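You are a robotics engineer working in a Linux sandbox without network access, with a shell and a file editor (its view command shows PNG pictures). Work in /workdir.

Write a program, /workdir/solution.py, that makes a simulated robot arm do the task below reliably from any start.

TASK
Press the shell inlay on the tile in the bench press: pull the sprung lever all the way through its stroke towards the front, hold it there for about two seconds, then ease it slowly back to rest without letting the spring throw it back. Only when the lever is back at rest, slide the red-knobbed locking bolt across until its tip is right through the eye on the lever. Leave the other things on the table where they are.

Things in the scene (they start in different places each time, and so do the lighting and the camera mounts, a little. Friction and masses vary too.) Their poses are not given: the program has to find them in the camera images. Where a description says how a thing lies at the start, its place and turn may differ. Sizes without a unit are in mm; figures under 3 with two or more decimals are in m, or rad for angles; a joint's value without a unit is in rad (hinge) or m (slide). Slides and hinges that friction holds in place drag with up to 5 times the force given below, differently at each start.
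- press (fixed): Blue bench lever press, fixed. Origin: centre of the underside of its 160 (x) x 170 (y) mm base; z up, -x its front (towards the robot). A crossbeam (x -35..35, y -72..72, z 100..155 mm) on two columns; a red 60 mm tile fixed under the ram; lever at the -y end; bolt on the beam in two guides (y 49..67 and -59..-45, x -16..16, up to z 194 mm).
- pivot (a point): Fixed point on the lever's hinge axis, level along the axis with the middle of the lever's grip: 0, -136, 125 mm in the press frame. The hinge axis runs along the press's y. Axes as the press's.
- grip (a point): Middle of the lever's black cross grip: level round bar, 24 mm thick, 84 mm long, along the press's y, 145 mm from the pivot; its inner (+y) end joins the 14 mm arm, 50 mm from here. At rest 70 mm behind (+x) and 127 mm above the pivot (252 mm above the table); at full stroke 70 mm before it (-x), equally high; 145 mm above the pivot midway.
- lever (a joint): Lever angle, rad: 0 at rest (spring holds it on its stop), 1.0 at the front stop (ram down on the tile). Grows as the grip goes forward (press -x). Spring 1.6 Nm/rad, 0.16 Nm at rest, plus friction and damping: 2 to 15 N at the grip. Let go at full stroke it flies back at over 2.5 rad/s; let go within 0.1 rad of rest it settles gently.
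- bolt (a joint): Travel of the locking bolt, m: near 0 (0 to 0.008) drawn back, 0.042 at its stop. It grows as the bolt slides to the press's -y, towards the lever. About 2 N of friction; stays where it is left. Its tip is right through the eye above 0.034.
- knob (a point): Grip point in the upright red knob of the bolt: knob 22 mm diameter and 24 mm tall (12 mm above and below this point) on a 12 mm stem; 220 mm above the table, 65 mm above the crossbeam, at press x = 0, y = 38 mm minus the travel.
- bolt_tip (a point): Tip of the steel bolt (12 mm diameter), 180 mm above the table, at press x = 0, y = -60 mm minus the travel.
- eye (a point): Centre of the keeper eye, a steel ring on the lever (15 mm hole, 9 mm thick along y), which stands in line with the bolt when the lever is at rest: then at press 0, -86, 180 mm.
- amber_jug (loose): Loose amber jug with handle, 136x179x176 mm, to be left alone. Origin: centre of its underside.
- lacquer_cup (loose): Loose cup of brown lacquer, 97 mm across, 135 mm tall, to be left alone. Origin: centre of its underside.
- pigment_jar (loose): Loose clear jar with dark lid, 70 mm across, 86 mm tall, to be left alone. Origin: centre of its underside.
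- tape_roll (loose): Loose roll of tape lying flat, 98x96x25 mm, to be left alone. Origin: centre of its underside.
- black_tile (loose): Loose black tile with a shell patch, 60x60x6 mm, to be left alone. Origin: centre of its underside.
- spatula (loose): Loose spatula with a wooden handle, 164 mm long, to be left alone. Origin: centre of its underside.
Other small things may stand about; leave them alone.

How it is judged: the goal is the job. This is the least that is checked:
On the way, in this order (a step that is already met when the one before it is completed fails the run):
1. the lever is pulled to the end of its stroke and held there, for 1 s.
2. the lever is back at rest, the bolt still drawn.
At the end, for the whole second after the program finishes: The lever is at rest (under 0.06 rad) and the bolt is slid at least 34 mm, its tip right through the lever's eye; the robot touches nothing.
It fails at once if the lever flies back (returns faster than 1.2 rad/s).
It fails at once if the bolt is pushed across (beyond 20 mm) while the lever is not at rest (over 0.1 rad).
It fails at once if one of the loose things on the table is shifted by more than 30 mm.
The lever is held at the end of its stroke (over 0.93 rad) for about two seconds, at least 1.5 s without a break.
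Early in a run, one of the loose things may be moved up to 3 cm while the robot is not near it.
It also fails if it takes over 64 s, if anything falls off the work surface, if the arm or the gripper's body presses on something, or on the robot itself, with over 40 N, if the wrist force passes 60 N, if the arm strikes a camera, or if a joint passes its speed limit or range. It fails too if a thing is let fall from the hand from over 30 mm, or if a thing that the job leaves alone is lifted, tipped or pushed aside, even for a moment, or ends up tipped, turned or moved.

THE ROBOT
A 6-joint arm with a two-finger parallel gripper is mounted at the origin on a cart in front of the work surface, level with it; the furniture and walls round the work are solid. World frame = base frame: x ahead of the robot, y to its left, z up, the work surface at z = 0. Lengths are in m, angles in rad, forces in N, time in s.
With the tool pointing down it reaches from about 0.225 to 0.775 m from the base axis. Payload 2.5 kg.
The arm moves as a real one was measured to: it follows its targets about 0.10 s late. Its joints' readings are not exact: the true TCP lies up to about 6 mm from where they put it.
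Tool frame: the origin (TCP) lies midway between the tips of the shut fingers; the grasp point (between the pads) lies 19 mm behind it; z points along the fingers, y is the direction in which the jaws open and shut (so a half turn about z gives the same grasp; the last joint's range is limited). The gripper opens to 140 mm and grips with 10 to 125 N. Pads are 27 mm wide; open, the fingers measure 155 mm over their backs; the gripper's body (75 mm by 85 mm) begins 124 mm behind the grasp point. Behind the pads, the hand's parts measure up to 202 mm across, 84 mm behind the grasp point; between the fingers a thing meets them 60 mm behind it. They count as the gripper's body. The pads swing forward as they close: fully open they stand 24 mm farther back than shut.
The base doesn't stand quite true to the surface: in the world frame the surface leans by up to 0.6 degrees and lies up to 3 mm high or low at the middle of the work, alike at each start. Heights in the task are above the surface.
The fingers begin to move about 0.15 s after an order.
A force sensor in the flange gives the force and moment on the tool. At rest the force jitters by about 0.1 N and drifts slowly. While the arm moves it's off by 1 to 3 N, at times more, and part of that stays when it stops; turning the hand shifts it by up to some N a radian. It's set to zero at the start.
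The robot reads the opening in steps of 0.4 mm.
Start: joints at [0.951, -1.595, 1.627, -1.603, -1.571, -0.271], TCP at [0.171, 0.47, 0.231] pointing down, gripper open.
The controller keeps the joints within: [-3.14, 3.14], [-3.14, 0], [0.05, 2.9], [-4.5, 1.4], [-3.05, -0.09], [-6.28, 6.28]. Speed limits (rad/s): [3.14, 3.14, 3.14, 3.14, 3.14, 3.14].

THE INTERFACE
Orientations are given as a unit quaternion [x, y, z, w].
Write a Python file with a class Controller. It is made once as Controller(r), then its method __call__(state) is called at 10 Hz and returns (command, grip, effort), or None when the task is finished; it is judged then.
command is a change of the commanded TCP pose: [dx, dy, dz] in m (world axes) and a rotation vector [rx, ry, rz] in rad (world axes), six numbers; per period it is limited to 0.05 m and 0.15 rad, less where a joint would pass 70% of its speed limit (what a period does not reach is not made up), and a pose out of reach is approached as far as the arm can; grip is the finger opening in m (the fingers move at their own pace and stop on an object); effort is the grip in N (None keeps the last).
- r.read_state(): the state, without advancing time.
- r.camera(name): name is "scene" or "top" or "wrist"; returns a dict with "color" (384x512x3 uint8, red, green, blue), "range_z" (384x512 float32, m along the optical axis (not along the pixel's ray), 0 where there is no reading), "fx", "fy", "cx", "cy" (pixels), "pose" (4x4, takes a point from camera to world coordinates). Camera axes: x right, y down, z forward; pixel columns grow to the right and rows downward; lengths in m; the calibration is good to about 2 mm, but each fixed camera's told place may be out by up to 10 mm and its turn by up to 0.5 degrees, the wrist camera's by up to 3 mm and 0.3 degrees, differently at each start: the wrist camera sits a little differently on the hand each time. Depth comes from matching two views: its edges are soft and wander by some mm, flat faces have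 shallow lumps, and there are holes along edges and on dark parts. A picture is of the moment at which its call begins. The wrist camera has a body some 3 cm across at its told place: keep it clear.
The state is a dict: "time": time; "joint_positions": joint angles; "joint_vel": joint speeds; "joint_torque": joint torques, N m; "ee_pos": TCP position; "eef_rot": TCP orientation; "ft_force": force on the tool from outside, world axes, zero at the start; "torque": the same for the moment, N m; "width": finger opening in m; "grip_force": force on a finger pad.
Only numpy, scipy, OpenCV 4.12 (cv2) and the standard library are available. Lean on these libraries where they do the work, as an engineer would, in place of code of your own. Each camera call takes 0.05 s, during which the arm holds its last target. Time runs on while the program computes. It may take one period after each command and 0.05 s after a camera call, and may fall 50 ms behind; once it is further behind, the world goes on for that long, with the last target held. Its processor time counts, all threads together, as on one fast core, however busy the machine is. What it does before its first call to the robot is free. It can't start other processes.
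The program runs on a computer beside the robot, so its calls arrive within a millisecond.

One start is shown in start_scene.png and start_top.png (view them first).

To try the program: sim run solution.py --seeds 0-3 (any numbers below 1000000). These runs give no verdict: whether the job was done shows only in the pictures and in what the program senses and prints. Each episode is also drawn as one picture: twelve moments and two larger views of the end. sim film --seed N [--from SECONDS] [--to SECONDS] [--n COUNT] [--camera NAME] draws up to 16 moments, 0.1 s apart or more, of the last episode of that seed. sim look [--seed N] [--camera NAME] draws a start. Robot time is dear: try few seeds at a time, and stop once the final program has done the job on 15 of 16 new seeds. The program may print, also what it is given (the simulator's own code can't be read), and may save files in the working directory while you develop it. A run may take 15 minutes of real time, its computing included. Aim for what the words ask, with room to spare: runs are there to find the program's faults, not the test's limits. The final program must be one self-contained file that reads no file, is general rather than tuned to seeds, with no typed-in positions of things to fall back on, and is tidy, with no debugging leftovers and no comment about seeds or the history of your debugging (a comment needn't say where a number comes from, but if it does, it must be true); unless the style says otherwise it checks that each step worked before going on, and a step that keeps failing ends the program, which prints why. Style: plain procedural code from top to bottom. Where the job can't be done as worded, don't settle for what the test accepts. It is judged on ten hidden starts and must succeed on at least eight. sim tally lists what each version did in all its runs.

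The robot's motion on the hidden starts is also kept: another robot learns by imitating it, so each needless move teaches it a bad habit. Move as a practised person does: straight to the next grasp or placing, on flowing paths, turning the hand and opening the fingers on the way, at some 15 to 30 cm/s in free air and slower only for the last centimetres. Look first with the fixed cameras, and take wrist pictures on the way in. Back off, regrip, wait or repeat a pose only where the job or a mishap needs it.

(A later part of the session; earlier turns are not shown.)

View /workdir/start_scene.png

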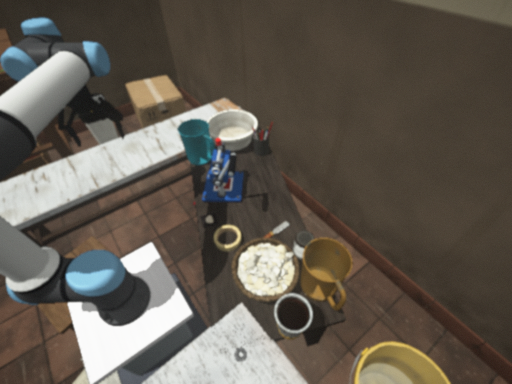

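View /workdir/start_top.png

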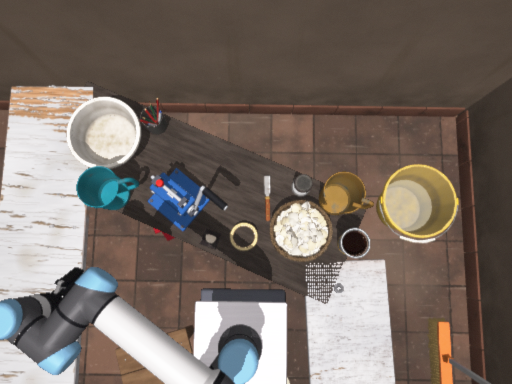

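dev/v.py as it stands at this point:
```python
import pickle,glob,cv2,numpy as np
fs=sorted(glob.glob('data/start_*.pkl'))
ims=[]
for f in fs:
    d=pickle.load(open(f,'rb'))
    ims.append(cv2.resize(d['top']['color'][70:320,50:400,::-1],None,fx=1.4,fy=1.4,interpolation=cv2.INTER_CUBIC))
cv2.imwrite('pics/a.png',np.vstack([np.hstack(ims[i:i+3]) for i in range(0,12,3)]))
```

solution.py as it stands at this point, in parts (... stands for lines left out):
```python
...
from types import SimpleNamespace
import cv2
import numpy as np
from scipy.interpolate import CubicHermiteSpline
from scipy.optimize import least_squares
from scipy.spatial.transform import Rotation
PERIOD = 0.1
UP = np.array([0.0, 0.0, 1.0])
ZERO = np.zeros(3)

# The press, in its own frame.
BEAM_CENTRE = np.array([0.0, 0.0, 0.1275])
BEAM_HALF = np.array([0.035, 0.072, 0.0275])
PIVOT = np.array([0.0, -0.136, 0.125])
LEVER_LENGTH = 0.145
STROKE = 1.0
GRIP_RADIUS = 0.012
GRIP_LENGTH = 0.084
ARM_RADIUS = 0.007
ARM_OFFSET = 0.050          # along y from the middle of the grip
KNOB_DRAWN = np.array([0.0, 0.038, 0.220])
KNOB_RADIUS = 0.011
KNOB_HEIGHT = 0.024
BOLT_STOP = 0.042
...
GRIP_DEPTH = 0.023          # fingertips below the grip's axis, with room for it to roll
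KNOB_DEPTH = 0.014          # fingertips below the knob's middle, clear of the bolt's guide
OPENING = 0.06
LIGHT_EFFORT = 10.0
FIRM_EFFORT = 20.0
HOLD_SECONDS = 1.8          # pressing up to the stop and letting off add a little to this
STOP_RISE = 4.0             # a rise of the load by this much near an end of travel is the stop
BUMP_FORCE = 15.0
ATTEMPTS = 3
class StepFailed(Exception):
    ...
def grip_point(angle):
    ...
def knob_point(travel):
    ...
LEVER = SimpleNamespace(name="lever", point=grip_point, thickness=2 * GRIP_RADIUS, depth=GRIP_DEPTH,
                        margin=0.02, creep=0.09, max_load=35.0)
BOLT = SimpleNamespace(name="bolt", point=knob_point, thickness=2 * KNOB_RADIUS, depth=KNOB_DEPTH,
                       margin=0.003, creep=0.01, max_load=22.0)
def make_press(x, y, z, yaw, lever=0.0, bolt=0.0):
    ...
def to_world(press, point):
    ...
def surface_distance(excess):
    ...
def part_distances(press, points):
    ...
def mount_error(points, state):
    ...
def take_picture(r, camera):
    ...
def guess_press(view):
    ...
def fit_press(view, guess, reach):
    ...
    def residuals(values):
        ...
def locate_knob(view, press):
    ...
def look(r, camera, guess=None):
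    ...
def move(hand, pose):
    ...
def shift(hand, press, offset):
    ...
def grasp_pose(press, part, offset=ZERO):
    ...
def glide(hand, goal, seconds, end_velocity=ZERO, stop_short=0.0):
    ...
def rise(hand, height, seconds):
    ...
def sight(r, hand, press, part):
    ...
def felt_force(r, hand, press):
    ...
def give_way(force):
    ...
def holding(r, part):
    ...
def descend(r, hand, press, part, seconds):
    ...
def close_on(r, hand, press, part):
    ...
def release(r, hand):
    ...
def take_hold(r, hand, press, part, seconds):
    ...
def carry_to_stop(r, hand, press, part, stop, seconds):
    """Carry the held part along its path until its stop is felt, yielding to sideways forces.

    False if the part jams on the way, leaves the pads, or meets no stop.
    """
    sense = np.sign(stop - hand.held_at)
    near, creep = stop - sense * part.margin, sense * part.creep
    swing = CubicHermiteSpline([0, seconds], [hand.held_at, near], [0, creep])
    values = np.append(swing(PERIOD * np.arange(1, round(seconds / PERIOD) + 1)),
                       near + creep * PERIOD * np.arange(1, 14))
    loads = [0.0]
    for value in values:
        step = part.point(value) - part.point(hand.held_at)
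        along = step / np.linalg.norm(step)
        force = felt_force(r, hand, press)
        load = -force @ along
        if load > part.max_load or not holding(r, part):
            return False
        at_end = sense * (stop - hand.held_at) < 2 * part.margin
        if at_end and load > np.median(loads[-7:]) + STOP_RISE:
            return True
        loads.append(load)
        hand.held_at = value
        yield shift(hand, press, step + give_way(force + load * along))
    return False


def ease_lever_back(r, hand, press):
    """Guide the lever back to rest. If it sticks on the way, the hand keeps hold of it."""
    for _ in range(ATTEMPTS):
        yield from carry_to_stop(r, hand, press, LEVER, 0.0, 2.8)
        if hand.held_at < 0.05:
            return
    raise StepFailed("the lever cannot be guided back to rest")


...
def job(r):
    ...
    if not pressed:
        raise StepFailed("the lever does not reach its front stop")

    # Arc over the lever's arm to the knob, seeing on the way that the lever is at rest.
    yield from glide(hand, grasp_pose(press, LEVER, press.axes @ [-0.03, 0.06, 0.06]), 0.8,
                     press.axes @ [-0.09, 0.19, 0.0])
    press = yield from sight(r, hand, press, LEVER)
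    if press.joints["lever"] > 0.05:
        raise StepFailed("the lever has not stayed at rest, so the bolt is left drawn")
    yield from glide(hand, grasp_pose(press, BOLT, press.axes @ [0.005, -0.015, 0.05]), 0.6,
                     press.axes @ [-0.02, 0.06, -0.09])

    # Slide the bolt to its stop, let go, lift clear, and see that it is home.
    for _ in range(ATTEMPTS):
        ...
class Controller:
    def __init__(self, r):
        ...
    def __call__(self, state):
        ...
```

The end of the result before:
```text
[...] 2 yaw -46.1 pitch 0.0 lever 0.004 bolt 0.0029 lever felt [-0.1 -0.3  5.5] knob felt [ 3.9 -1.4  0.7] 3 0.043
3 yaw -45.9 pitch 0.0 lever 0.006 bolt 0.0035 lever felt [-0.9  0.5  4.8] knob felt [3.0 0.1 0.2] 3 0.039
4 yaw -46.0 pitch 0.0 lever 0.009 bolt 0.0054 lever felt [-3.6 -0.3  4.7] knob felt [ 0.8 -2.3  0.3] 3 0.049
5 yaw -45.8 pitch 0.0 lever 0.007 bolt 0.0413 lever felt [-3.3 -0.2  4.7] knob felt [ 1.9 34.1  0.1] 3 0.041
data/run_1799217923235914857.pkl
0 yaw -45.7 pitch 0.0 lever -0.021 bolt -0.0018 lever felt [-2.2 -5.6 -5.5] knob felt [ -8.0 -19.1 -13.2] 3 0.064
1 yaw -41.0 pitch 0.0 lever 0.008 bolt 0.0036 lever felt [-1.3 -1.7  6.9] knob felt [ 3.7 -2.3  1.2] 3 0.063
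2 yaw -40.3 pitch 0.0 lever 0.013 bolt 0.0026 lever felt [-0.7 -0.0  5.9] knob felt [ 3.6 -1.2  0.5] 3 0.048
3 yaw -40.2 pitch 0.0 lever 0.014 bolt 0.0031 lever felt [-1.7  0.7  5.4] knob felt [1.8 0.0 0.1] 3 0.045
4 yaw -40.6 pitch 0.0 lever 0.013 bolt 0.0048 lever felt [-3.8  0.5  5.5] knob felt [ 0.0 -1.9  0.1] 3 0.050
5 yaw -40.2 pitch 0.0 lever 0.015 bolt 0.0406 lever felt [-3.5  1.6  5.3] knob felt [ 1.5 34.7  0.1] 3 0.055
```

```bash
cd /workdir; python3 - <<'E'
s=open('solution.py').read()
def rep(a,b):
    global s
    assert s.count(a)==1,a
    s=s.replace(a,b)
rep('''    swing = CubicHermiteSpline([0, seconds], [hand.held_at, near], [0, creep])
    values = np.append(swing(PERIOD * np.arange(1, round(seconds / PERIOD) + 1)),
''','''    seconds = min(seconds, 2 * (near - hand.held_at) / creep)   # a short way takes less time
    ticks = max(round(seconds / PERIOD), 1)
    swing = CubicHermiteSpline([0, ticks * PERIOD], [hand.held_at, near], [0, creep])
    values = np.append(swing(PERIOD * np.arange(1, ticks + 1)),
''')
rep('''        yield from carry_to_stop(r, hand, press, LEVER, 0.0, 2.8)
        if hand.held_at < 0.05:
            return
    raise StepFailed("the lever cannot be guided back to rest")
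''','''        if hand.held_at > AT_REST:
            yield from carry_to_stop(r, hand, press, LEVER, 0.0, 2.8)
    if hand.held_at > AT_REST:
        raise StepFailed("the lever cannot be guided back to rest")
''')
rep('press.joints["lever"] > 0.05','press.joints["lever"] > AT_REST')
rep('''STROKE = 1.0
''','''STROKE = 1.0
AT_REST = 0.05              # a lever angle below this counts as rest
''')
open('solution.py','w').write(s)
E
cat solution.py dev/logw.py > dev/t4.py; cat >> dev/t4.py <<'E'
_n={'d':0,'b':0}
_desc=descend
def descend(r,h,p,part,sec):
    _n['d']+=1
    if _n['d']==1: p.grasp_points['lever']=p.grasp_points['lever']+[0,0,.05]
    return (yield from _desc(r,h,p,part,sec))
_c2=carry_to_stop
def carry_to_stop(r,h,p,part,stop,sec):
    if part is BOLT and _n['b']==0: _n['b']=1; stop=.018
    return (yield from _c2(r,h,p,part,stop,sec))
E
sim run dev/t4.py --seeds 5-5; cat solution.py
```

```text
seed 5: ran (26.97 s, 0.07 s of it while the program computed)
  peaks (forces smoothed over 0.04 s; joint_speed as a share of its limit): {'wrist_N': 24.15, 'joint_speed': 0.19}
  printed:
    0.12 top (array([ 0.6133,  0.2675, -0.0055]), np.float64(-0.878), {'lever': -0.021, 'bolt': -0.0058}, ['beam', 'bolt', 'lever'])
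    1.87 wrist (array([ 0.6095,  0.2795, -0.01  ]), np.float64(-0.836), {'lever': 0.0114, 'bolt': -0.0058}, ['beam', 'lever'])
    2.42 wrist (array([ 0.6087,  0.2797, -0.0085]), np.float64(-0.837), {'lever': 0.0013, 'bolt': 0.0173}, ['beam', 'bolt', 'lever'])
    6.47 wrist (array([ 0.6076,  0.2779, -0.0085]), np.float64(-0.836), {'lever': 0.01, 'bolt': -0.0009}, ['beam', 'bolt', 'lever'])
      carry lever True 1.034 t 8.0-10.3 [16.6  0.8 13.5]
      carry lever True -0.025 t 12.1-15.4 [-9.3 -4.8  8.3]
    16.42 wrist (array([ 0.6095,  0.2776, -0.0086]), np.float64(-0.835), {'lever': 0.0121, 'bolt': 0.0001}, ['beam', 'bolt', 'lever'])
    17.07 wrist (array([ 0.6099,  0.275 , -0.0088]), np.float64(-0.831), {'lever': 0.017, 'bolt': -0.0007}, ['beam', 'bolt', 'lever'])
      carry bolt False 0.028 t 18.4-20.8 [-2.4  8.1  1.3]
    21.72 wrist (array([ 0.6094,  0.2758, -0.0084]), np.float64(-0.825), {'lever': 0.0117, 'bolt': 0.0267}, ['beam', 'bolt', 'lever'])
    21.77 wrist (array([ 0.6099,  0.2756, -0.0084]), np.float64(-0.834), {'lever': 0.0101, 'bolt': 0.0271}, ['beam', 'bolt', 'lever'])
      carry bolt True 0.044 t 23.1-24.7 [-1.6 14.8 -2.7]
    25.62 wrist (array([ 0.6087,  0.2763, -0.0087]), np.float64(-0.816), {'lever': 0.0194, 'bolt': 0.0403}, ['beam', 'bolt', 'lever'])
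    Done: the bolt is seen 40 mm across.
    /workdir/data/run_1799218193999325018.pkl
seed 5 drawn, picture: /workdir/pics/film_21_5.png
1 run
"""Bench press: pull the lever, hold it, ease it back, then slide the locking bolt home.

The hand points down throughout, with its jaws along the press's x, which suits both the
lever's grip and the bolt's knob. The round grip turns between the pads during the stroke.
Units are m, rad, N and s. The job itself is the function `job` near the end of the file.
"""
from types import SimpleNamespace

import cv2
import numpy as np
from scipy.interpolate import CubicHermiteSpline
from scipy.optimize import least_squares
from scipy.spatial.transform import Rotation

PERIOD = 0.1
UP = np.array([0.0, 0.0, 1.0])
ZERO = np.zeros(3)

# The press, in its own frame.
BEAM_CENTRE = np.array([0.0, 0.0, 0.1275])
BEAM_HALF = np.array([0.035, 0.072, 0.0275])
PIVOT = np.array([0.0, -0.136, 0.125])
LEVER_LENGTH = 0.145
STROKE = 1.0
AT_REST = 0.05              # a lever angle below this counts as rest
GRIP_RADIUS = 0.012
GRIP_LENGTH = 0.084
ARM_RADIUS = 0.007
ARM_OFFSET = 0.050          # along y from the middle of the grip
KNOB_DRAWN = np.array([0.0, 0.038, 0.220])
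KNOB_RADIUS = 0.011
KNOB_HEIGHT = 0.024
BOLT_STOP = 0.042

# The hand.
GRIP_DEPTH = 0.023          # fingertips below the grip's axis, with room for it to roll
KNOB_DEPTH = 0.014          # fingertips below the knob's middle, clear of the bolt's guide
OPENING = 0.06
LIGHT_EFFORT = 10.0
FIRM_EFFORT = 20.0

HOLD_SECONDS = 1.8          # pressing up to the stop and letting off add a little to this
STOP_RISE = 4.0             # a rise of the load by this much near an end of travel is the stop
BUMP_FORCE = 15.0
ATTEMPTS = 3


class StepFailed(Exception):
    """A step did not work; the message says why."""


# ---------------------------------------------------------------- the press's geometry

def grip_point(angle):
    lean = STROKE / 2 - angle
    return PIVOT + LEVER_LENGTH * np.array([np.sin(lean), 0.0, np.cos(lean)])


def knob_point(travel):
    return KNOB_DRAWN - [0.0, travel, 0.0]


# What the hand holds. `point` gives the grasp point for a value of the part's joint; the last
# `margin` before a stop is taken at the speed `creep`; more load than `max_load` is a jam.
LEVER = SimpleNamespace(name="lever", point=grip_point, thickness=2 * GRIP_RADIUS, depth=GRIP_DEPTH,
                        margin=0.02, creep=0.09, max_load=35.0)
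BOLT = SimpleNamespace(name="bolt", point=knob_point, thickness=2 * KNOB_RADIUS, depth=KNOB_DEPTH,
                       margin=0.003, creep=0.01, max_load=22.0)


def make_press(x, y, z, yaw, lever=0.0, bolt=0.0):
    axes = Rotation.from_rotvec(yaw * UP).as_matrix()
    return SimpleNamespace(origin=np.array([x, y, z]), axes=axes, yaw=yaw,
                           joints={"lever": lever, "bolt": bolt})


def to_world(press, point):
    return press.origin + press.axes @ point


def surface_distance(excess):
    """Signed distance to a solid, from how far each point lies beyond each pair of its sides."""
    return np.linalg.norm(np.maximum(excess, 0), axis=0) + np.minimum(np.max(excess, axis=0), 0)


def part_distances(press, points):
    """Signed distances of world points to the crossbeam, the lever and the knob, a row each."""
    local = np.einsum("ni,ij->nj", points - press.origin, press.axes)
    beam = surface_distance((np.abs(local - BEAM_CENTRE) - BEAM_HALF).T)
    x, y, z = (local - grip_point(press.joints["lever"])).T
    grip = surface_distance([np.hypot(x, z) - GRIP_RADIUS, np.abs(y) - GRIP_LENGTH / 2])
    sine, _, cosine = (grip_point(press.joints["lever"]) - PIVOT) / LEVER_LENGTH
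    across, outwards = x * cosine - z * sine, x * sine + z * cosine
    upper_arm = surface_distance([np.hypot(across, y - ARM_OFFSET) - ARM_RADIUS,
                                  np.abs(outwards + 0.02) - 0.028])
    x, y, z = (local - knob_point(press.joints["bolt"])).T
    knob = surface_distance([np.hypot(x, y) - KNOB_RADIUS, np.abs(z) - KNOB_HEIGHT / 2])
    return np.array([beam, np.minimum(grip, upper_arm), knob])


# ---------------------------------------------------------------- seeing

def mount_error(points, state):
    """How far a wrist picture is out along the jaws, judged by the open pads that it shows."""
    tool = Rotation.from_quat(state["eef_rot"]).as_matrix()
    x, y, z = np.einsum("ni,ij->jn", points - state["ee_pos"], tool)
    pads = y[(np.abs(x) < 0.02) & (np.abs(np.abs(y) - state["width"] / 2) < 0.012)
             & (z > -0.045) & (z < -0.015)]
    sides = pads[pads > 0], -pads[pads < 0]
    if min(len(side) for side in sides) < 15:
        return ZERO
    plus, minus = (np.percentile(side, 15) for side in sides)
    return (plus - minus) / 2 * tool[:, 1]


def take_picture(r, camera):
    """World points at the height of the press's upper parts, and which are blue and red."""
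    state, picture = r.read_state(), r.camera(camera)
    step = 2 if camera == "wrist" else 1
    rows, cols = (step * index for index in np.nonzero(picture["range_z"][::step, ::step]))
    depth = picture["range_z"][rows, cols]
    seen = np.column_stack([(cols - picture["cx"]) / picture["fx"] * depth,
                            (rows - picture["cy"]) / picture["fy"] * depth, depth])
    points = np.einsum("ij,nj->ni", picture["pose"][:3, :3], seen) + picture["pose"][:3, 3]
    if camera == "wrist":
        points -= mount_error(points, state)
    keep = (points[:, 2] > 0.09) & (points[:, 2] < 0.29)
    hsv = cv2.cvtColor(picture["color"], cv2.COLOR_RGB2HSV)[rows[keep], cols[keep]]
    hue, vivid = hsv[:, 0], hsv[:, 1] > 110
    return SimpleNamespace(points=points[keep], blue=vivid & (hue > 102) & (hue < 123),
                           red=vivid & ((hue < 9) | (hue > 170)))


def guess_press(view):
    """A first guess: a red knob with the blue beam under it and the grip beside it."""
    points, height = view.points, view.points[:, 2]
    knobs = points[view.red & (height > 0.19) & (height < 0.255)]
    blue = points[view.blue & (height > 0.125) & (height < 0.185)]
    if len(knobs) == 0:
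        return None
    near = np.linalg.norm(knobs[:, None, :2] - blue[:, :2], axis=2) < 0.115
    beam = blue[near[np.argmax(near.sum(axis=1))]]
    if len(beam) < 30:
        return None
    centre = np.array(cv2.minAreaRect(beam[:, :2].astype(np.float32))[0])
    floor = np.median(beam[:, 2]) - BEAM_CENTRE[2] - BEAM_HALF[2]
    rest = grip_point(0.0)
    away = np.linalg.norm(points[:, :2] - centre, axis=1)
    grip = points[(away > 0.11) & (away < 0.21) & (np.abs(height - floor - rest[2]) < 0.02)]
    if len(grip) < 15:
        return None
    dx, dy = np.median(grip[:, :2], axis=0) - centre
    return make_press(*centre, floor, np.arctan2(dy, dx) - np.arctan2(rest[1], rest[0]))


def fit_press(view, guess, reach):
    """Fit pose, lever angle and bolt travel to the points within `reach` of the guessed parts.

    The result's `seen` names the parts that the picture bears out. None if the beam is not one.
    """
    if guess is None:
        return None
    close = np.linalg.norm(view.points - to_world(guess, BEAM_CENTRE), axis=1) < 0.26
    points, blue, red = view.points[close], view.blue[close], view.red[close]
    parts = (part_distances(guess, points) < reach) & np.array([blue, ~blue & ~red, red])
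    samples = [np.flatnonzero(part) for part in parts]
    samples = [sample[::len(sample) // 150 + 1] for sample in samples]
    if len(samples[0]) < 30:
        return None
    owner = np.repeat(np.arange(3), [len(sample) for sample in samples])
    points = points[np.concatenate(samples)]
    start = np.array([*guess.origin, guess.yaw, *guess.joints.values()])

    def residuals(values):
        gaps = part_distances(make_press(*values), points)[owner, np.arange(len(owner))]
        # The last two terms keep a joint where it was guessed when its part is hidden.
        return np.append(gaps, (values - start)[4:] * [0.01, 0.07])

    result = least_squares(residuals, start, loss="soft_l1", f_scale=0.001,
                           x_scale=[1, 1, 1, 8, 8, 1], ftol=1e-3, max_nfev=20)
    press = make_press(*result.x)
    on_surface = np.abs(result.fun[:-2]) < 0.004
    press.seen = {name for index, name in enumerate(("beam", "lever", "bolt"))
                  if on_surface[owner == index].sum() >= max(8, 0.4 * len(samples[index]))}
    return press if "beam" in press.seen else None


def locate_knob(view, press):
    """The knob's middle, centred on its top face: the fit takes no account of a slight lean."""
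    knob = to_world(press, knob_point(press.joints["bolt"]))
    x, y, z = (view.points[view.red] - knob).T
    top = (np.hypot(x, y) < KNOB_RADIUS + 0.005) & (np.abs(z - KNOB_HEIGHT / 2) < 0.003)
    return knob + [x[top].mean(), y[top].mean(), 0.0] if top.sum() >= 20 else knob


def look(r, camera, guess=None):
    """The press as one picture shows it, with the world points to grasp, or None."""
    view = take_picture(r, camera)
    rough = fit_press(view, guess or guess_press(view), 0.03)
    press = fit_press(view, rough, 0.005)
    if press:
        press.grasp_points = {"lever": to_world(press, grip_point(press.joints["lever"])),
                              "bolt": locate_knob(view, press)}
    return press


# ---------------------------------------------------------------- moving
# The functions that take time are generators: they yield one command per period.

def move(hand, pose):
    """The command that takes the hand's target to `pose` (x, y, z, yaw) in one period."""
    dx, dy, dz, turn = pose - hand.pose
    hand.pose = pose
    return np.array([dx, dy, dz, 0.0, 0.0, turn]), hand.opening, hand.effort


def shift(hand, press, offset):
    """The command that shifts the hand's target by `offset`, given in the press's axes."""
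    return move(hand, hand.pose + np.append(press.axes @ offset, 0.0))


def grasp_pose(press, part, offset=ZERO):
    """The hand's pose for holding a part where it was last seen, plus a world offset."""
    return np.append(press.grasp_points[part.name] - part.depth * UP + offset, press.yaw)


def glide(hand, goal, seconds, end_velocity=ZERO, stop_short=0.0):
    """Follow a smooth curve that starts with the hand's present velocity.

    With `stop_short`, hand over that many seconds early, still moving, to the next glide.
    """
    ticks = round(seconds / PERIOD)
    curve = CubicHermiteSpline([0, ticks * PERIOD], [hand.pose, goal],
                               [hand.velocity, np.append(end_velocity, 0.0)])
    for tick in range(1, ticks - round(stop_short / PERIOD) + 1):
        hand.velocity = curve(tick * PERIOD, 1)
        yield move(hand, curve(tick * PERIOD))


def rise(hand, height, seconds):
    yield from glide(hand, hand.pose + np.append(height * UP, 0.0), seconds)


def sight(r, hand, press, part):
    """Update the press from a wrist picture; only if it misses the part, stop and look again."""
    for _ in range(ATTEMPTS):
        seen = look(r, "wrist", press)
        if seen and part.name in seen.seen:
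            return seen
        press = seen or press
        yield from rise(hand, 0.02, 0.5)
    raise StepFailed(f"the wrist camera cannot find the {part.name}")


def felt_force(r, hand, press):
    """The force on the hand in the press's axes, counted from the hand's last zeroing."""
    return (r.read_state()["ft_force"] - hand.force_zero) @ press.axes


def give_way(force):
    """How far to yield in one period to a force that should not be there."""
    excess = np.sign(force) * np.maximum(np.abs(force) - 2.0, 0.0)
    return np.clip(0.00006 * excess, -0.0008, 0.0008)


def holding(r, part):
    return abs(r.read_state()["width"] - part.thickness) < 0.005


def descend(r, hand, press, part, seconds):
    """Bring the open fingers down round the part. False if they bump into something."""
    hand.force_zero = r.read_state()["ft_force"]
    for command in glide(hand, grasp_pose(press, part), seconds):
        yield command
        if np.linalg.norm(felt_force(r, hand, press)) > BUMP_FORCE:
            hand.velocity = np.zeros(4)
            return False
    return True


def close_on(r, hand, press, part):
    """Close lightly, centre the jaws by feel, then grip. False if the part is not in the pads."""
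    hand.opening, hand.effort = 0.0, LIGHT_EFFORT
    yield move(hand, hand.pose)
    hand.force_zero = r.read_state()["ft_force"]
    for _ in range(20):
        width = r.read_state()["width"]
        yield shift(hand, press, give_way(felt_force(r, hand, press)) * [1, 0, 0])
        stalled = width - r.read_state()["width"] < 0.0005
        if stalled and holding(r, part) and abs(felt_force(r, hand, press)[0]) < 7.0:
            hand.effort, hand.held_at = FIRM_EFFORT, press.joints[part.name]
            return True
    return False


def release(r, hand):
    hand.opening = OPENING
    clear = min(r.read_state()["width"] + 0.004, OPENING - 0.004)
    for _ in range(10):
        yield move(hand, hand.pose)
        if r.read_state()["width"] > clear:
            return
    raise StepFailed("the fingers do not open")


def take_hold(r, hand, press, part, seconds):
    """From just above the part: a last look, down and close. Returns the press as last seen."""
    for _ in range(ATTEMPTS):
        press = yield from sight(r, hand, press, part)
        in_place = yield from descend(r, hand, press, part, seconds)
        if in_place and (yield from close_on(r, hand, press, part)):
            return press
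        yield from release(r, hand)
        yield from rise(hand, 0.07, 0.7)
    raise StepFailed(f"cannot get hold of the {part.name}")


def carry_to_stop(r, hand, press, part, stop, seconds):
    """Carry the held part along its path until its stop is felt, yielding to sideways forces.

    False if the part jams on the way, leaves the pads, or meets no stop.
    """
    sense = np.sign(stop - hand.held_at)
    near, creep = stop - sense * part.margin, sense * part.creep
    seconds = min(seconds, 2 * (near - hand.held_at) / creep)   # a short way takes less time
    ticks = max(round(seconds / PERIOD), 1)
    swing = CubicHermiteSpline([0, ticks * PERIOD], [hand.held_at, near], [0, creep])
    values = np.append(swing(PERIOD * np.arange(1, ticks + 1)),
                       near + creep * PERIOD * np.arange(1, 14))
    loads = [0.0]
    for value in values:
        step = part.point(value) - part.point(hand.held_at)
        along = step / np.linalg.norm(step)
        force = felt_force(r, hand, press)
        load = -force @ along
        if load > part.max_load or not holding(r, part):
            return False
        at_end = sense * (stop - hand.held_at) < 2 * part.margin
        if at_end and load > np.median(loads[-7:]) + STOP_RISE:
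            return True
        loads.append(load)
        hand.held_at = value
        yield shift(hand, press, step + give_way(force + load * along))
    return False


def ease_lever_back(r, hand, press):
    """Guide the lever back to rest. If it sticks on the way, the hand keeps hold of it."""
    for _ in range(ATTEMPTS):
        if hand.held_at > AT_REST:
            yield from carry_to_stop(r, hand, press, LEVER, 0.0, 2.8)
    if hand.held_at > AT_REST:
        raise StepFailed("the lever cannot be guided back to rest")


# ---------------------------------------------------------------- the job

def job(r):
    state = r.read_state()
    jaws = Rotation.from_quat(state["eef_rot"]).apply([0, 1, 0])
    hand = SimpleNamespace(pose=np.append(state["ee_pos"], np.arctan2(jaws[1], jaws[0])),
                           velocity=np.zeros(4), opening=OPENING, effort=LIGHT_EFFORT,
                           force_zero=state["ft_force"], held_at=0.0)

    # Find the press with the fixed cameras.
    for _ in range(ATTEMPTS):
        press = look(r, "top") or look(r, "scene")
        if press:
            break
    else:
        raise StepFailed("the fixed cameras cannot find the press")

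    # Sweep over to the lever's grip, correcting the course from wrist pictures, and take it.
    way = (grasp_pose(press, LEVER) - hand.pose)[:2]
    distance = np.linalg.norm(way)
    heading = np.append(way / distance, 0.0)
    before, passing = 0.08 * UP - 0.045 * heading, 0.135 * heading - 0.05 * UP
    yield from glide(hand, grasp_pose(press, LEVER, before), max(distance / 0.23, 1.2), passing,
                     stop_short=0.5)
    press = look(r, "wrist", press) or press
    yield from glide(hand, grasp_pose(press, LEVER, before), 0.5, passing)
    press = yield from take_hold(r, hand, press, LEVER, 1.0)
    hand.held_at = 0.0      # the spring has held the lever on its stop

    # Pull it to the front stop, hold it there, and ease it back.
    for _ in range(ATTEMPTS):
        pressed = yield from carry_to_stop(r, hand, press, LEVER, STROKE, 1.7)
        if pressed:
            for _ in range(round(HOLD_SECONDS / PERIOD)):
                yield move(hand, hand.pose)
            pressed = holding(r, LEVER)
        yield from ease_lever_back(r, hand, press)
        if pressed:
            break
    yield from release(r, hand)
    if not pressed:
        raise StepFailed("the lever does not reach its front stop")

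    # Arc over the lever's arm to the knob, seeing on the way that the lever is at rest.
    yield from glide(hand, grasp_pose(press, LEVER, press.axes @ [-0.03, 0.06, 0.06]), 0.8,
                     press.axes @ [-0.09, 0.19, 0.0])
    press = yield from sight(r, hand, press, LEVER)
    if press.joints["lever"] > AT_REST:
        raise StepFailed("the lever has not stayed at rest, so the bolt is left drawn")
    yield from glide(hand, grasp_pose(press, BOLT, press.axes @ [0.005, -0.015, 0.05]), 0.6,
                     press.axes @ [-0.02, 0.06, -0.09])

    # Slide the bolt to its stop, let go, lift clear, and see that it is home.
    for _ in range(ATTEMPTS):
        press = yield from take_hold(r, hand, press, BOLT, 0.8)
        yield from carry_to_stop(r, hand, press, BOLT, BOLT_STOP, 1.1)
        press.joints["bolt"] = hand.held_at
        yield from release(r, hand)
        yield from rise(hand, 0.06, 0.7)
        press = yield from sight(r, hand, press, BOLT)
        if press.joints["bolt"] > BOLT_STOP - 0.005:
            print(f"Done: the bolt is seen {1000 * press.joints['bolt']:.0f} mm across.")
            return
    raise StepFailed("the bolt does not go right through the eye")


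class Controller:
    def __init__(self, r):
        self.steps = job(r)

    def __call__(self, state):
        try:
            return next(self.steps, None)
        except StepFailed as reason:
            print(f"Stopped: {reason}.")
            return None
```

```bash
cd /workdir; python3 - <<'E'
s=open('solution.py').read()
def rep(a,b):
    global s
    assert s.count(a)==1,a
    s=s.replace(a,b)
rep('''    seen = np.column_stack([(cols - picture["cx"]) / picture["fx"] * depth,
                            (rows''','''    local = np.column_stack([(cols - picture["cx"]) / picture["fx"] * depth,
                             (rows''')
rep('[:3, :3], seen)','[:3, :3], local)')
rep('''        seen = look(r, "wrist", press)
        if seen and part.name in seen.seen:
            return seen
        press = seen or press
''','''        found = look(r, "wrist", press)
        if found and part.name in found.seen:
            return found
        press = found or press
''')
rep('''    upper_arm = surface''','''    # Only the arm's upper length counts: lower down it is close to the bolt and its guide.
    upper_arm = surface''')
open('solution.py','w').write(s)
E
sim run solution.py --seeds 100-103
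```

```text
seed 100: ran (18.85 s, 0.35 s of it while the program computed)
  peaks (forces smoothed over 0.04 s; joint_speed as a share of its limit): {'wrist_N': 25.65, 'joint_speed': 0.21}
  printed:
    Done: the bolt is seen 42 mm across.
seed 101: ran (19.21 s, 0.31 s of it while the program computed)
  peaks (forces smoothed over 0.04 s; joint_speed as a share of its limit): {'wrist_N': 26.29, 'joint_speed': 0.22}
  printed:
    Done: the bolt is seen 42 mm across.
seed 102: ran (19.06 s, 0.36 s of it while the program computed)
  peaks (forces smoothed over 0.04 s; joint_speed as a share of its limit): {'wrist_N': 24.79, 'joint_speed': 0.21}
  printed:
    Done: the bolt is seen 42 mm across.
seed 103: ran (19.14 s, 0.34 s of it while the program computed)
  peaks (forces smoothed over 0.04 s; joint_speed as a share of its limit): {'wrist_N': 24.55, 'joint_speed': 0.21}
  printed:
    Done: the bolt is seen 42 mm across.
seed 100 drawn, picture: /workdir/pics/film_25_100.png
seed 101 drawn, picture: /workdir/pics/film_25_101.png
seed 102 drawn, picture: /workdir/pics/film_25_102.png
seed 103 drawn, picture: /workdir/pics/film_25_103.png
4 run
```

```bash
cd /workdir; cat > dev/timew.py <<'E'

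import time as _t, os
_look=look
def look(r,c,g=None):
    a,b=_t.process_time(),_t.thread_time();p=_look(r,c,g);print(c,'process %.3f thread %.3f'%(_t.process_time()-a,_t.thread_time()-b));return p
_C=Controller
class Controller:
    def __init__(s,r): s.c=_C(r);s.t=0;print(cv2.getNumThreads(),os.environ.get('OMP_NUM_THREADS'),os.environ.get('OPENBLAS_NUM_THREADS'))
    def __call__(s,st):
        if st['time']-s.t>.101: print('  gap at %.2f: %.3f'%(s.t,st['time']-s.t))
        s.t=st['time']
        return s.c(st) if s.t<3.3 else None
E
cat solution.py dev/timew.py > dev/t5.py; sim run dev/t5.py --seeds 100-103
```

View /workdir/pics/film_25_101.png

```text
seed 100: ran (4.65 s)
  peaks (forces smoothed over 0.04 s; joint_speed as a share of its limit): {'wrist_N': 2.53, 'joint_speed': 0.21}
  printed:
    1 1 1
    top process 0.228 thread 0.229
      gap at 0.00: 0.150
    wrist process 0.090 thread 0.092
      gap at 2.05: 0.150
    wrist process 0.044 thread 0.045
      gap at 2.60: 0.150
seed 101: ran (4.65 s)
  peaks (forces smoothed over 0.04 s; joint_speed as a share of its limit): {'wrist_N': 2.51, 'joint_speed': 0.22}
  printed:
    1 1 1
    top process 0.183 thread 0.185
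      gap at 0.00: 0.150
    wrist process 0.059 thread 0.060
      gap at 2.35: 0.150
    wrist process 0.082 thread 0.084
      gap at 2.90: 0.150
seed 102: ran (4.65 s)
  peaks (forces smoothed over 0.04 s; joint_speed as a share of its limit): {'wrist_N': 2.45, 'joint_speed': 0.21}
  printed:
    1 1 1
    top process 0.213 thread 0.215
      gap at 0.00: 0.150
    wrist process 0.097 thread 0.097
      gap at 2.35: 0.150
    wrist process 0.076 thread 0.077
      gap at 2.90: 0.150
seed 103: ran (4.65 s)
  peaks (forces smoothed over 0.04 s; joint_speed as a share of its limit): {'wrist_N': 2.49, 'joint_speed': 0.21}
  printed:
    1 1 1
    top process 0.249 thread 0.249
      gap at 0.00: 0.150
    wrist process 0.090 thread 0.093
      gap at 2.45: 0.150
    wrist process 0.061 thread 0.063
      gap at 3.00: 0.150
seed 100 drawn, picture: /workdir/pics/film_29_100.png
seed 101 drawn, picture: /workdir/pics/film_29_101.png
seed 102 drawn, picture: /workdir/pics/film_29_102.png
seed 103 drawn, picture: /workdir/pics/film_29_103.png
4 run
```

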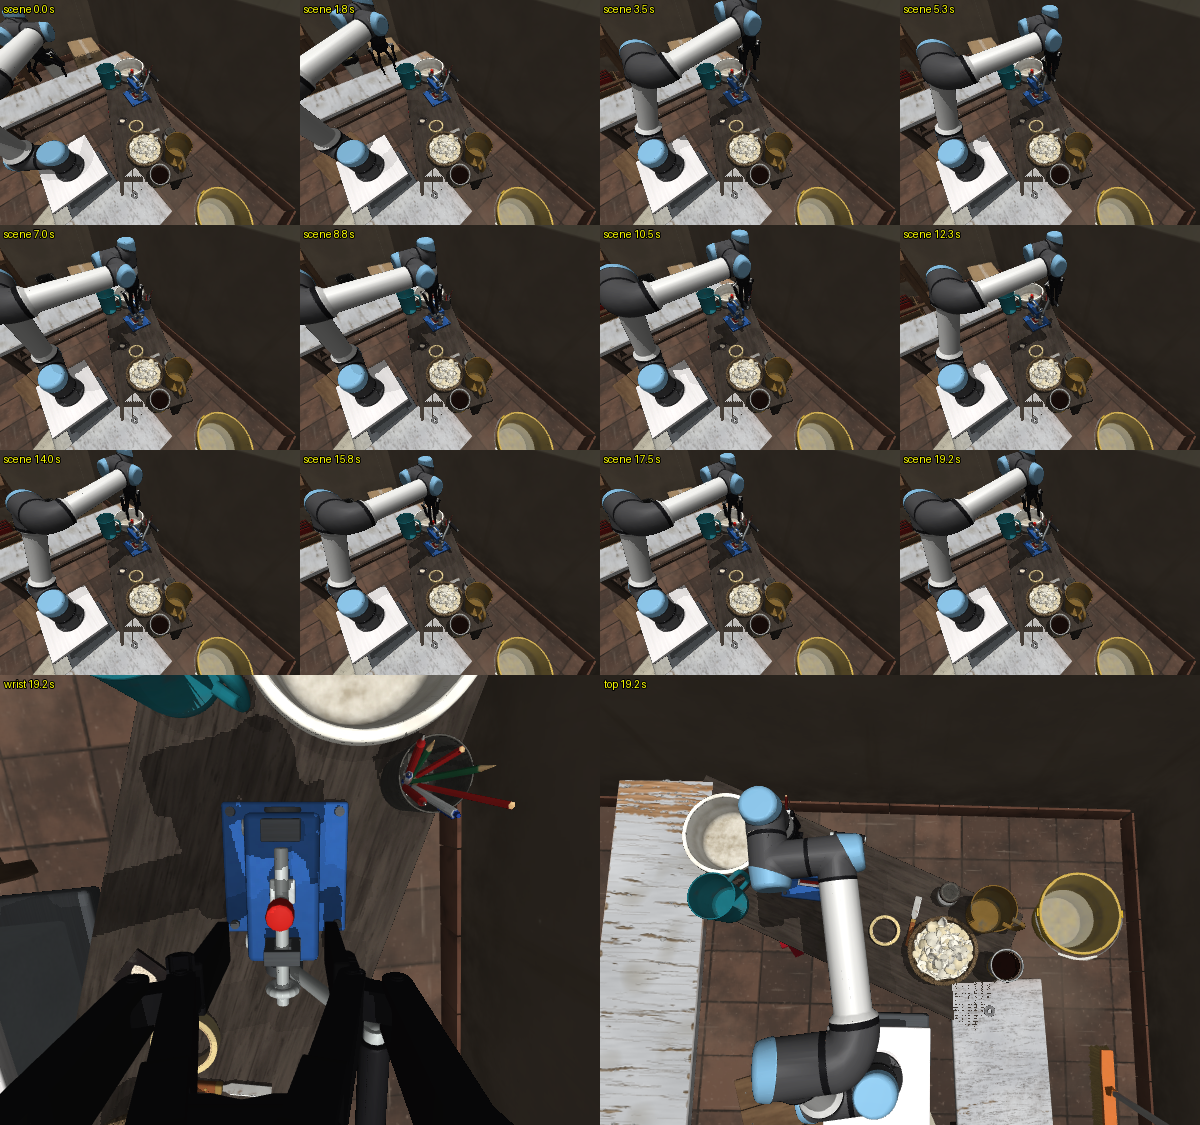

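```bash
cd /workdir; sim run solution.py --seeds 104-109
```

```text
seed 104: ran (18.19 s, 0.39 s of it while the program computed)
  peaks (forces smoothed over 0.04 s; joint_speed as a share of its limit): {'wrist_N': 25.69, 'joint_speed': 0.23}
  printed:
    Done: the bolt is seen 40 mm across.
seed 105: ran (18.45 s, 0.05 s of it while the program computed)
  peaks (forces smoothed over 0.04 s; joint_speed as a share of its limit): {'wrist_N': 22.82, 'joint_speed': 0.22}
  printed:
    Done: the bolt is seen 43 mm across.
seed 106: ran (18.77 s, 0.38 s of it while the program computed)
  peaks (forces smoothed over 0.04 s; joint_speed as a share of its limit): {'wrist_N': 22.24, 'joint_speed': 0.22}
  printed:
    Done: the bolt is seen 43 mm across.
seed 107: ran (18.9 s)
  peaks (forces smoothed over 0.04 s; joint_speed as a share of its limit): {'wrist_N': 24.43, 'joint_speed': 0.21}
  printed:
    Done: the bolt is seen 44 mm across.
seed 108: ran (18.2 s)
  peaks (forces smoothed over 0.04 s; joint_speed as a share of its limit): {'wrist_N': 23.02, 'joint_speed': 0.21}
  printed:
    Done: the bolt is seen 43 mm across.
seed 109: ran (18.0 s)
  peaks (forces smoothed over 0.04 s; joint_speed as a share of its limit): {'wrist_N': 23.24, 'joint_speed': 0.21}
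  printed:
    Done: the bolt is seen 41 mm across.
seed 104 drawn, picture: /workdir/pics/film_35_104.png
seed 105 drawn, picture: /workdir/pics/film_35_105.png
seed 106 drawn, picture: /workdir/pics/film_35_106.png
seed 107 drawn, picture: /workdir/pics/film_35_107.png
seed 108 drawn, picture: /workdir/pics/film_35_108.png
seed 109 drawn, picture: /workdir/pics/film_35_109.png
6 run
```

```bash
cd /workdir; sim film --seed 104 --from 0 --to 1.1 --n 12 --camera wrist
```

```bash
cd /workdir; sim run solution.py --seeds 110-115
```

```text
picture: /workdir/pics/part_2_104.png
```

```text
seed 110: ran (18.88 s, 0.08 s of it while the program computed)
  peaks (forces smoothed over 0.04 s; joint_speed as a share of its limit): {'wrist_N': 24.07, 'joint_speed': 0.21}
  printed:
    Done: the bolt is seen 43 mm across.
seed 111: ran (19.0 s)
  peaks (forces smoothed over 0.04 s; joint_speed as a share of its limit): {'wrist_N': 23.93, 'joint_speed': 0.19}
  printed:
    Done: the bolt is seen 42 mm across.
seed 112: ran (18.85 s, 0.05 s of it while the program computed)
  peaks (forces smoothed over 0.04 s; joint_speed as a share of its limit): {'wrist_N': 25.14, 'joint_speed': 0.19}
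  printed:
    Done: the bolt is seen 41 mm across.
seed 113: ran (18.66 s, 0.06 s of it while the program computed)
  peaks (forces smoothed over 0.04 s; joint_speed as a share of its limit): {'wrist_N': 22.31, 'joint_speed': 0.2}
  printed:
    Done: the bolt is seen 43 mm across.
seed 114: ran (18.35 s, 0.05 s of it while the program computed)
  peaks (forces smoothed over 0.04 s; joint_speed as a share of its limit): {'wrist_N': 25.81, 'joint_speed': 0.22}
  printed:
    Done: the bolt is seen 43 mm across.
seed 115: ran (18.5 s)
  peaks (forces smoothed over 0.04 s; joint_speed as a share of its limit): {'wrist_N': 23.38, 'joint_speed': 0.21}
  printed:
    Done: the bolt is seen 41 mm across.
seed 110 drawn, picture: /workdir/pics/film_41_110.png
seed 111 drawn, picture: /workdir/pics/film_41_111.png
seed 112 drawn, picture: /workdir/pics/film_41_112.png
seed 113 drawn, picture: /workdir/pics/film_41_113.png
seed 114 drawn, picture: /workdir/pics/film_41_114.png
seed 115 drawn, picture: /workdir/pics/film_41_115.png
6 run
```

```bash
cd /workdir; python3 - <<'E'
import cv2,glob,numpy as np
W=[];T=[]
for s in range(100,116):
    f=[g for g in glob.glob(f'pics/film_*_{s}.png') if 'film_29' not in g][0]
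    im=cv2.imread(f);w=im[780:1080,170:430].copy();w=cv2.convertScaleAbs(w,alpha=1.4);cv2.putText(w,str(s),(3,15),0,.55,(0,255,255),2);W.append(w)
    T.append(cv2.resize(im[760:1060,660:1100],(390,266)))
cv2.imwrite('pics/a.png',np.vstack([np.hstack(W[i:i+4]) for i in range(0,16,4)]))
cv2.imwrite('pics/b.png',np.vstack([np.hstack(T[i:i+4]) for i in range(0,16,4)]))
E
sim tally
```

View /workdir/pics/a.png

View /workdir/pics/b.png

View /workdir/pics/part_2_104.png

```text
version 1, dev/dump.py: 1 runs, on seeds 0; peak wrist force 0 N, highest fall 0 mm, largest shift of a thing to be left alone 0 mm
version 2, dev/dump.py: 11 runs, on seeds 1-11; peak wrist force 0 N, highest fall 0 mm, largest shift of a thing to be left alone 0 mm
version 3, dev/t1.py: 3 runs, on seeds 0-2; peak wrist force 3 N, highest fall 0 mm, largest shift of a thing to be left alone 0 mm
version 4, dev/t2.py: 1 runs, on seeds 0; peak wrist force 29 N, highest fall 0 mm, largest shift of a thing to be left alone 0 mm
version 5, dev/t3.py: 4 runs, on seeds 1-4; peak wrist force 23 N, highest fall 0 mm, largest shift of a thing to be left alone 0 mm
version 6, dev/t4.py: 1 runs, on seeds 5; peak wrist force 24 N, highest fall 0 mm, largest shift of a thing to be left alone 0 mm
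version 7, solution.py as it stands: 16 runs, on seeds 100-115; peak wrist force 26 N, highest fall 0 mm, largest shift of a thing to be left alone 0 mm
version 8, dev/t5.py: 4 runs, on seeds 100-103; peak wrist force 2 N, highest fall 0 mm, largest shift of a thing to be left alone 0 mm
```

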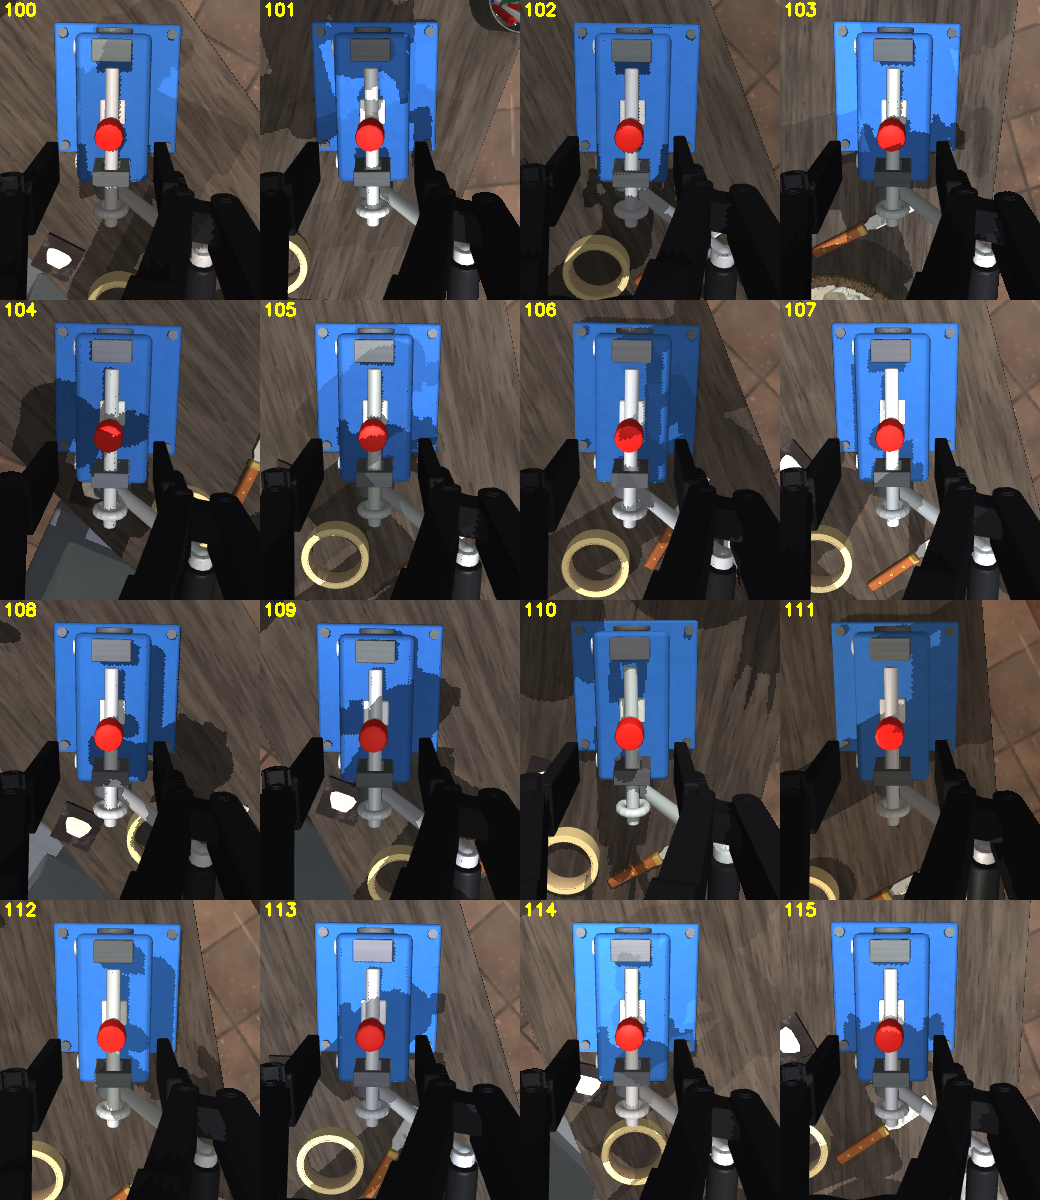

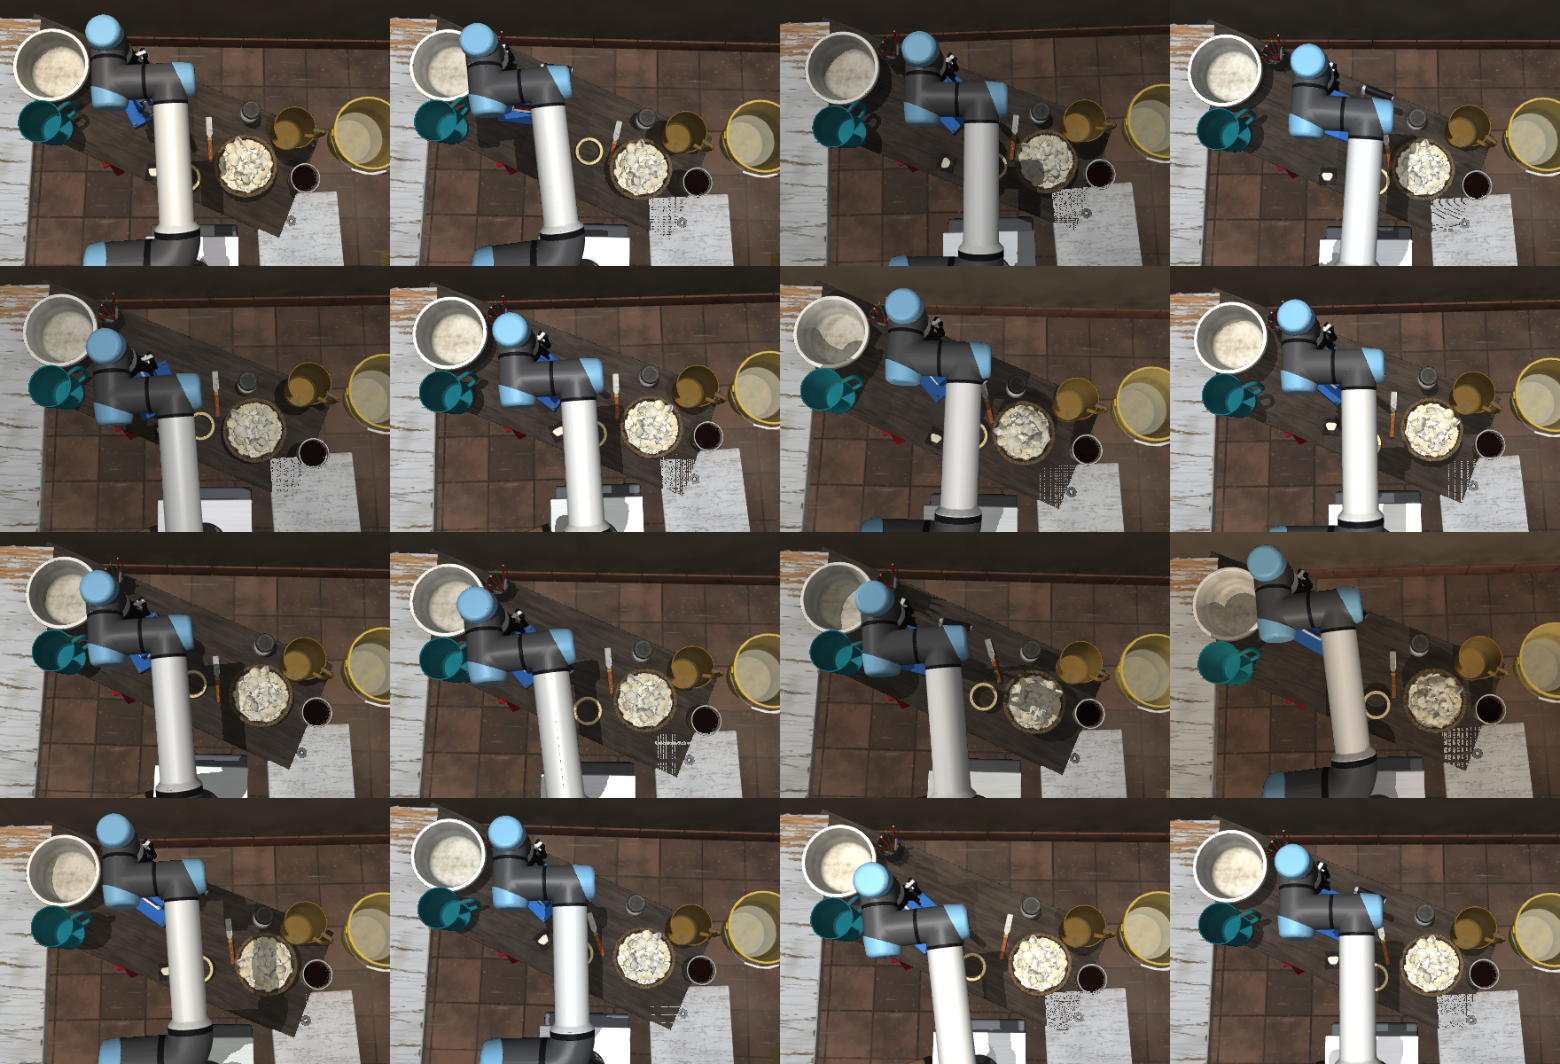

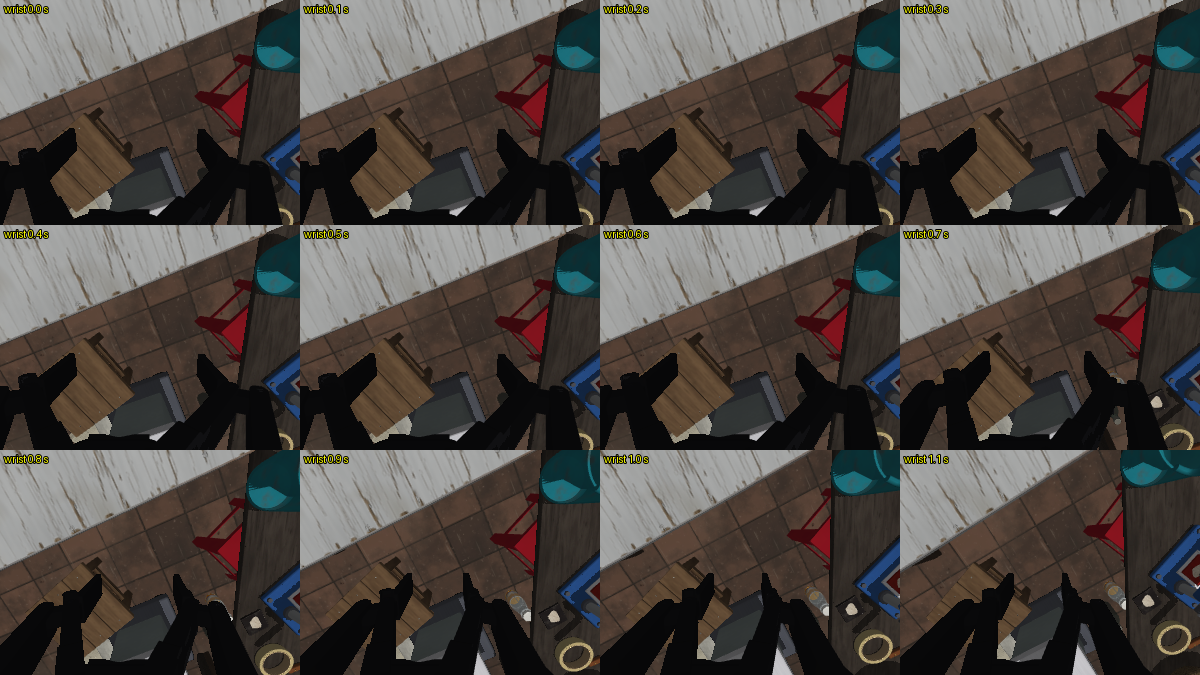

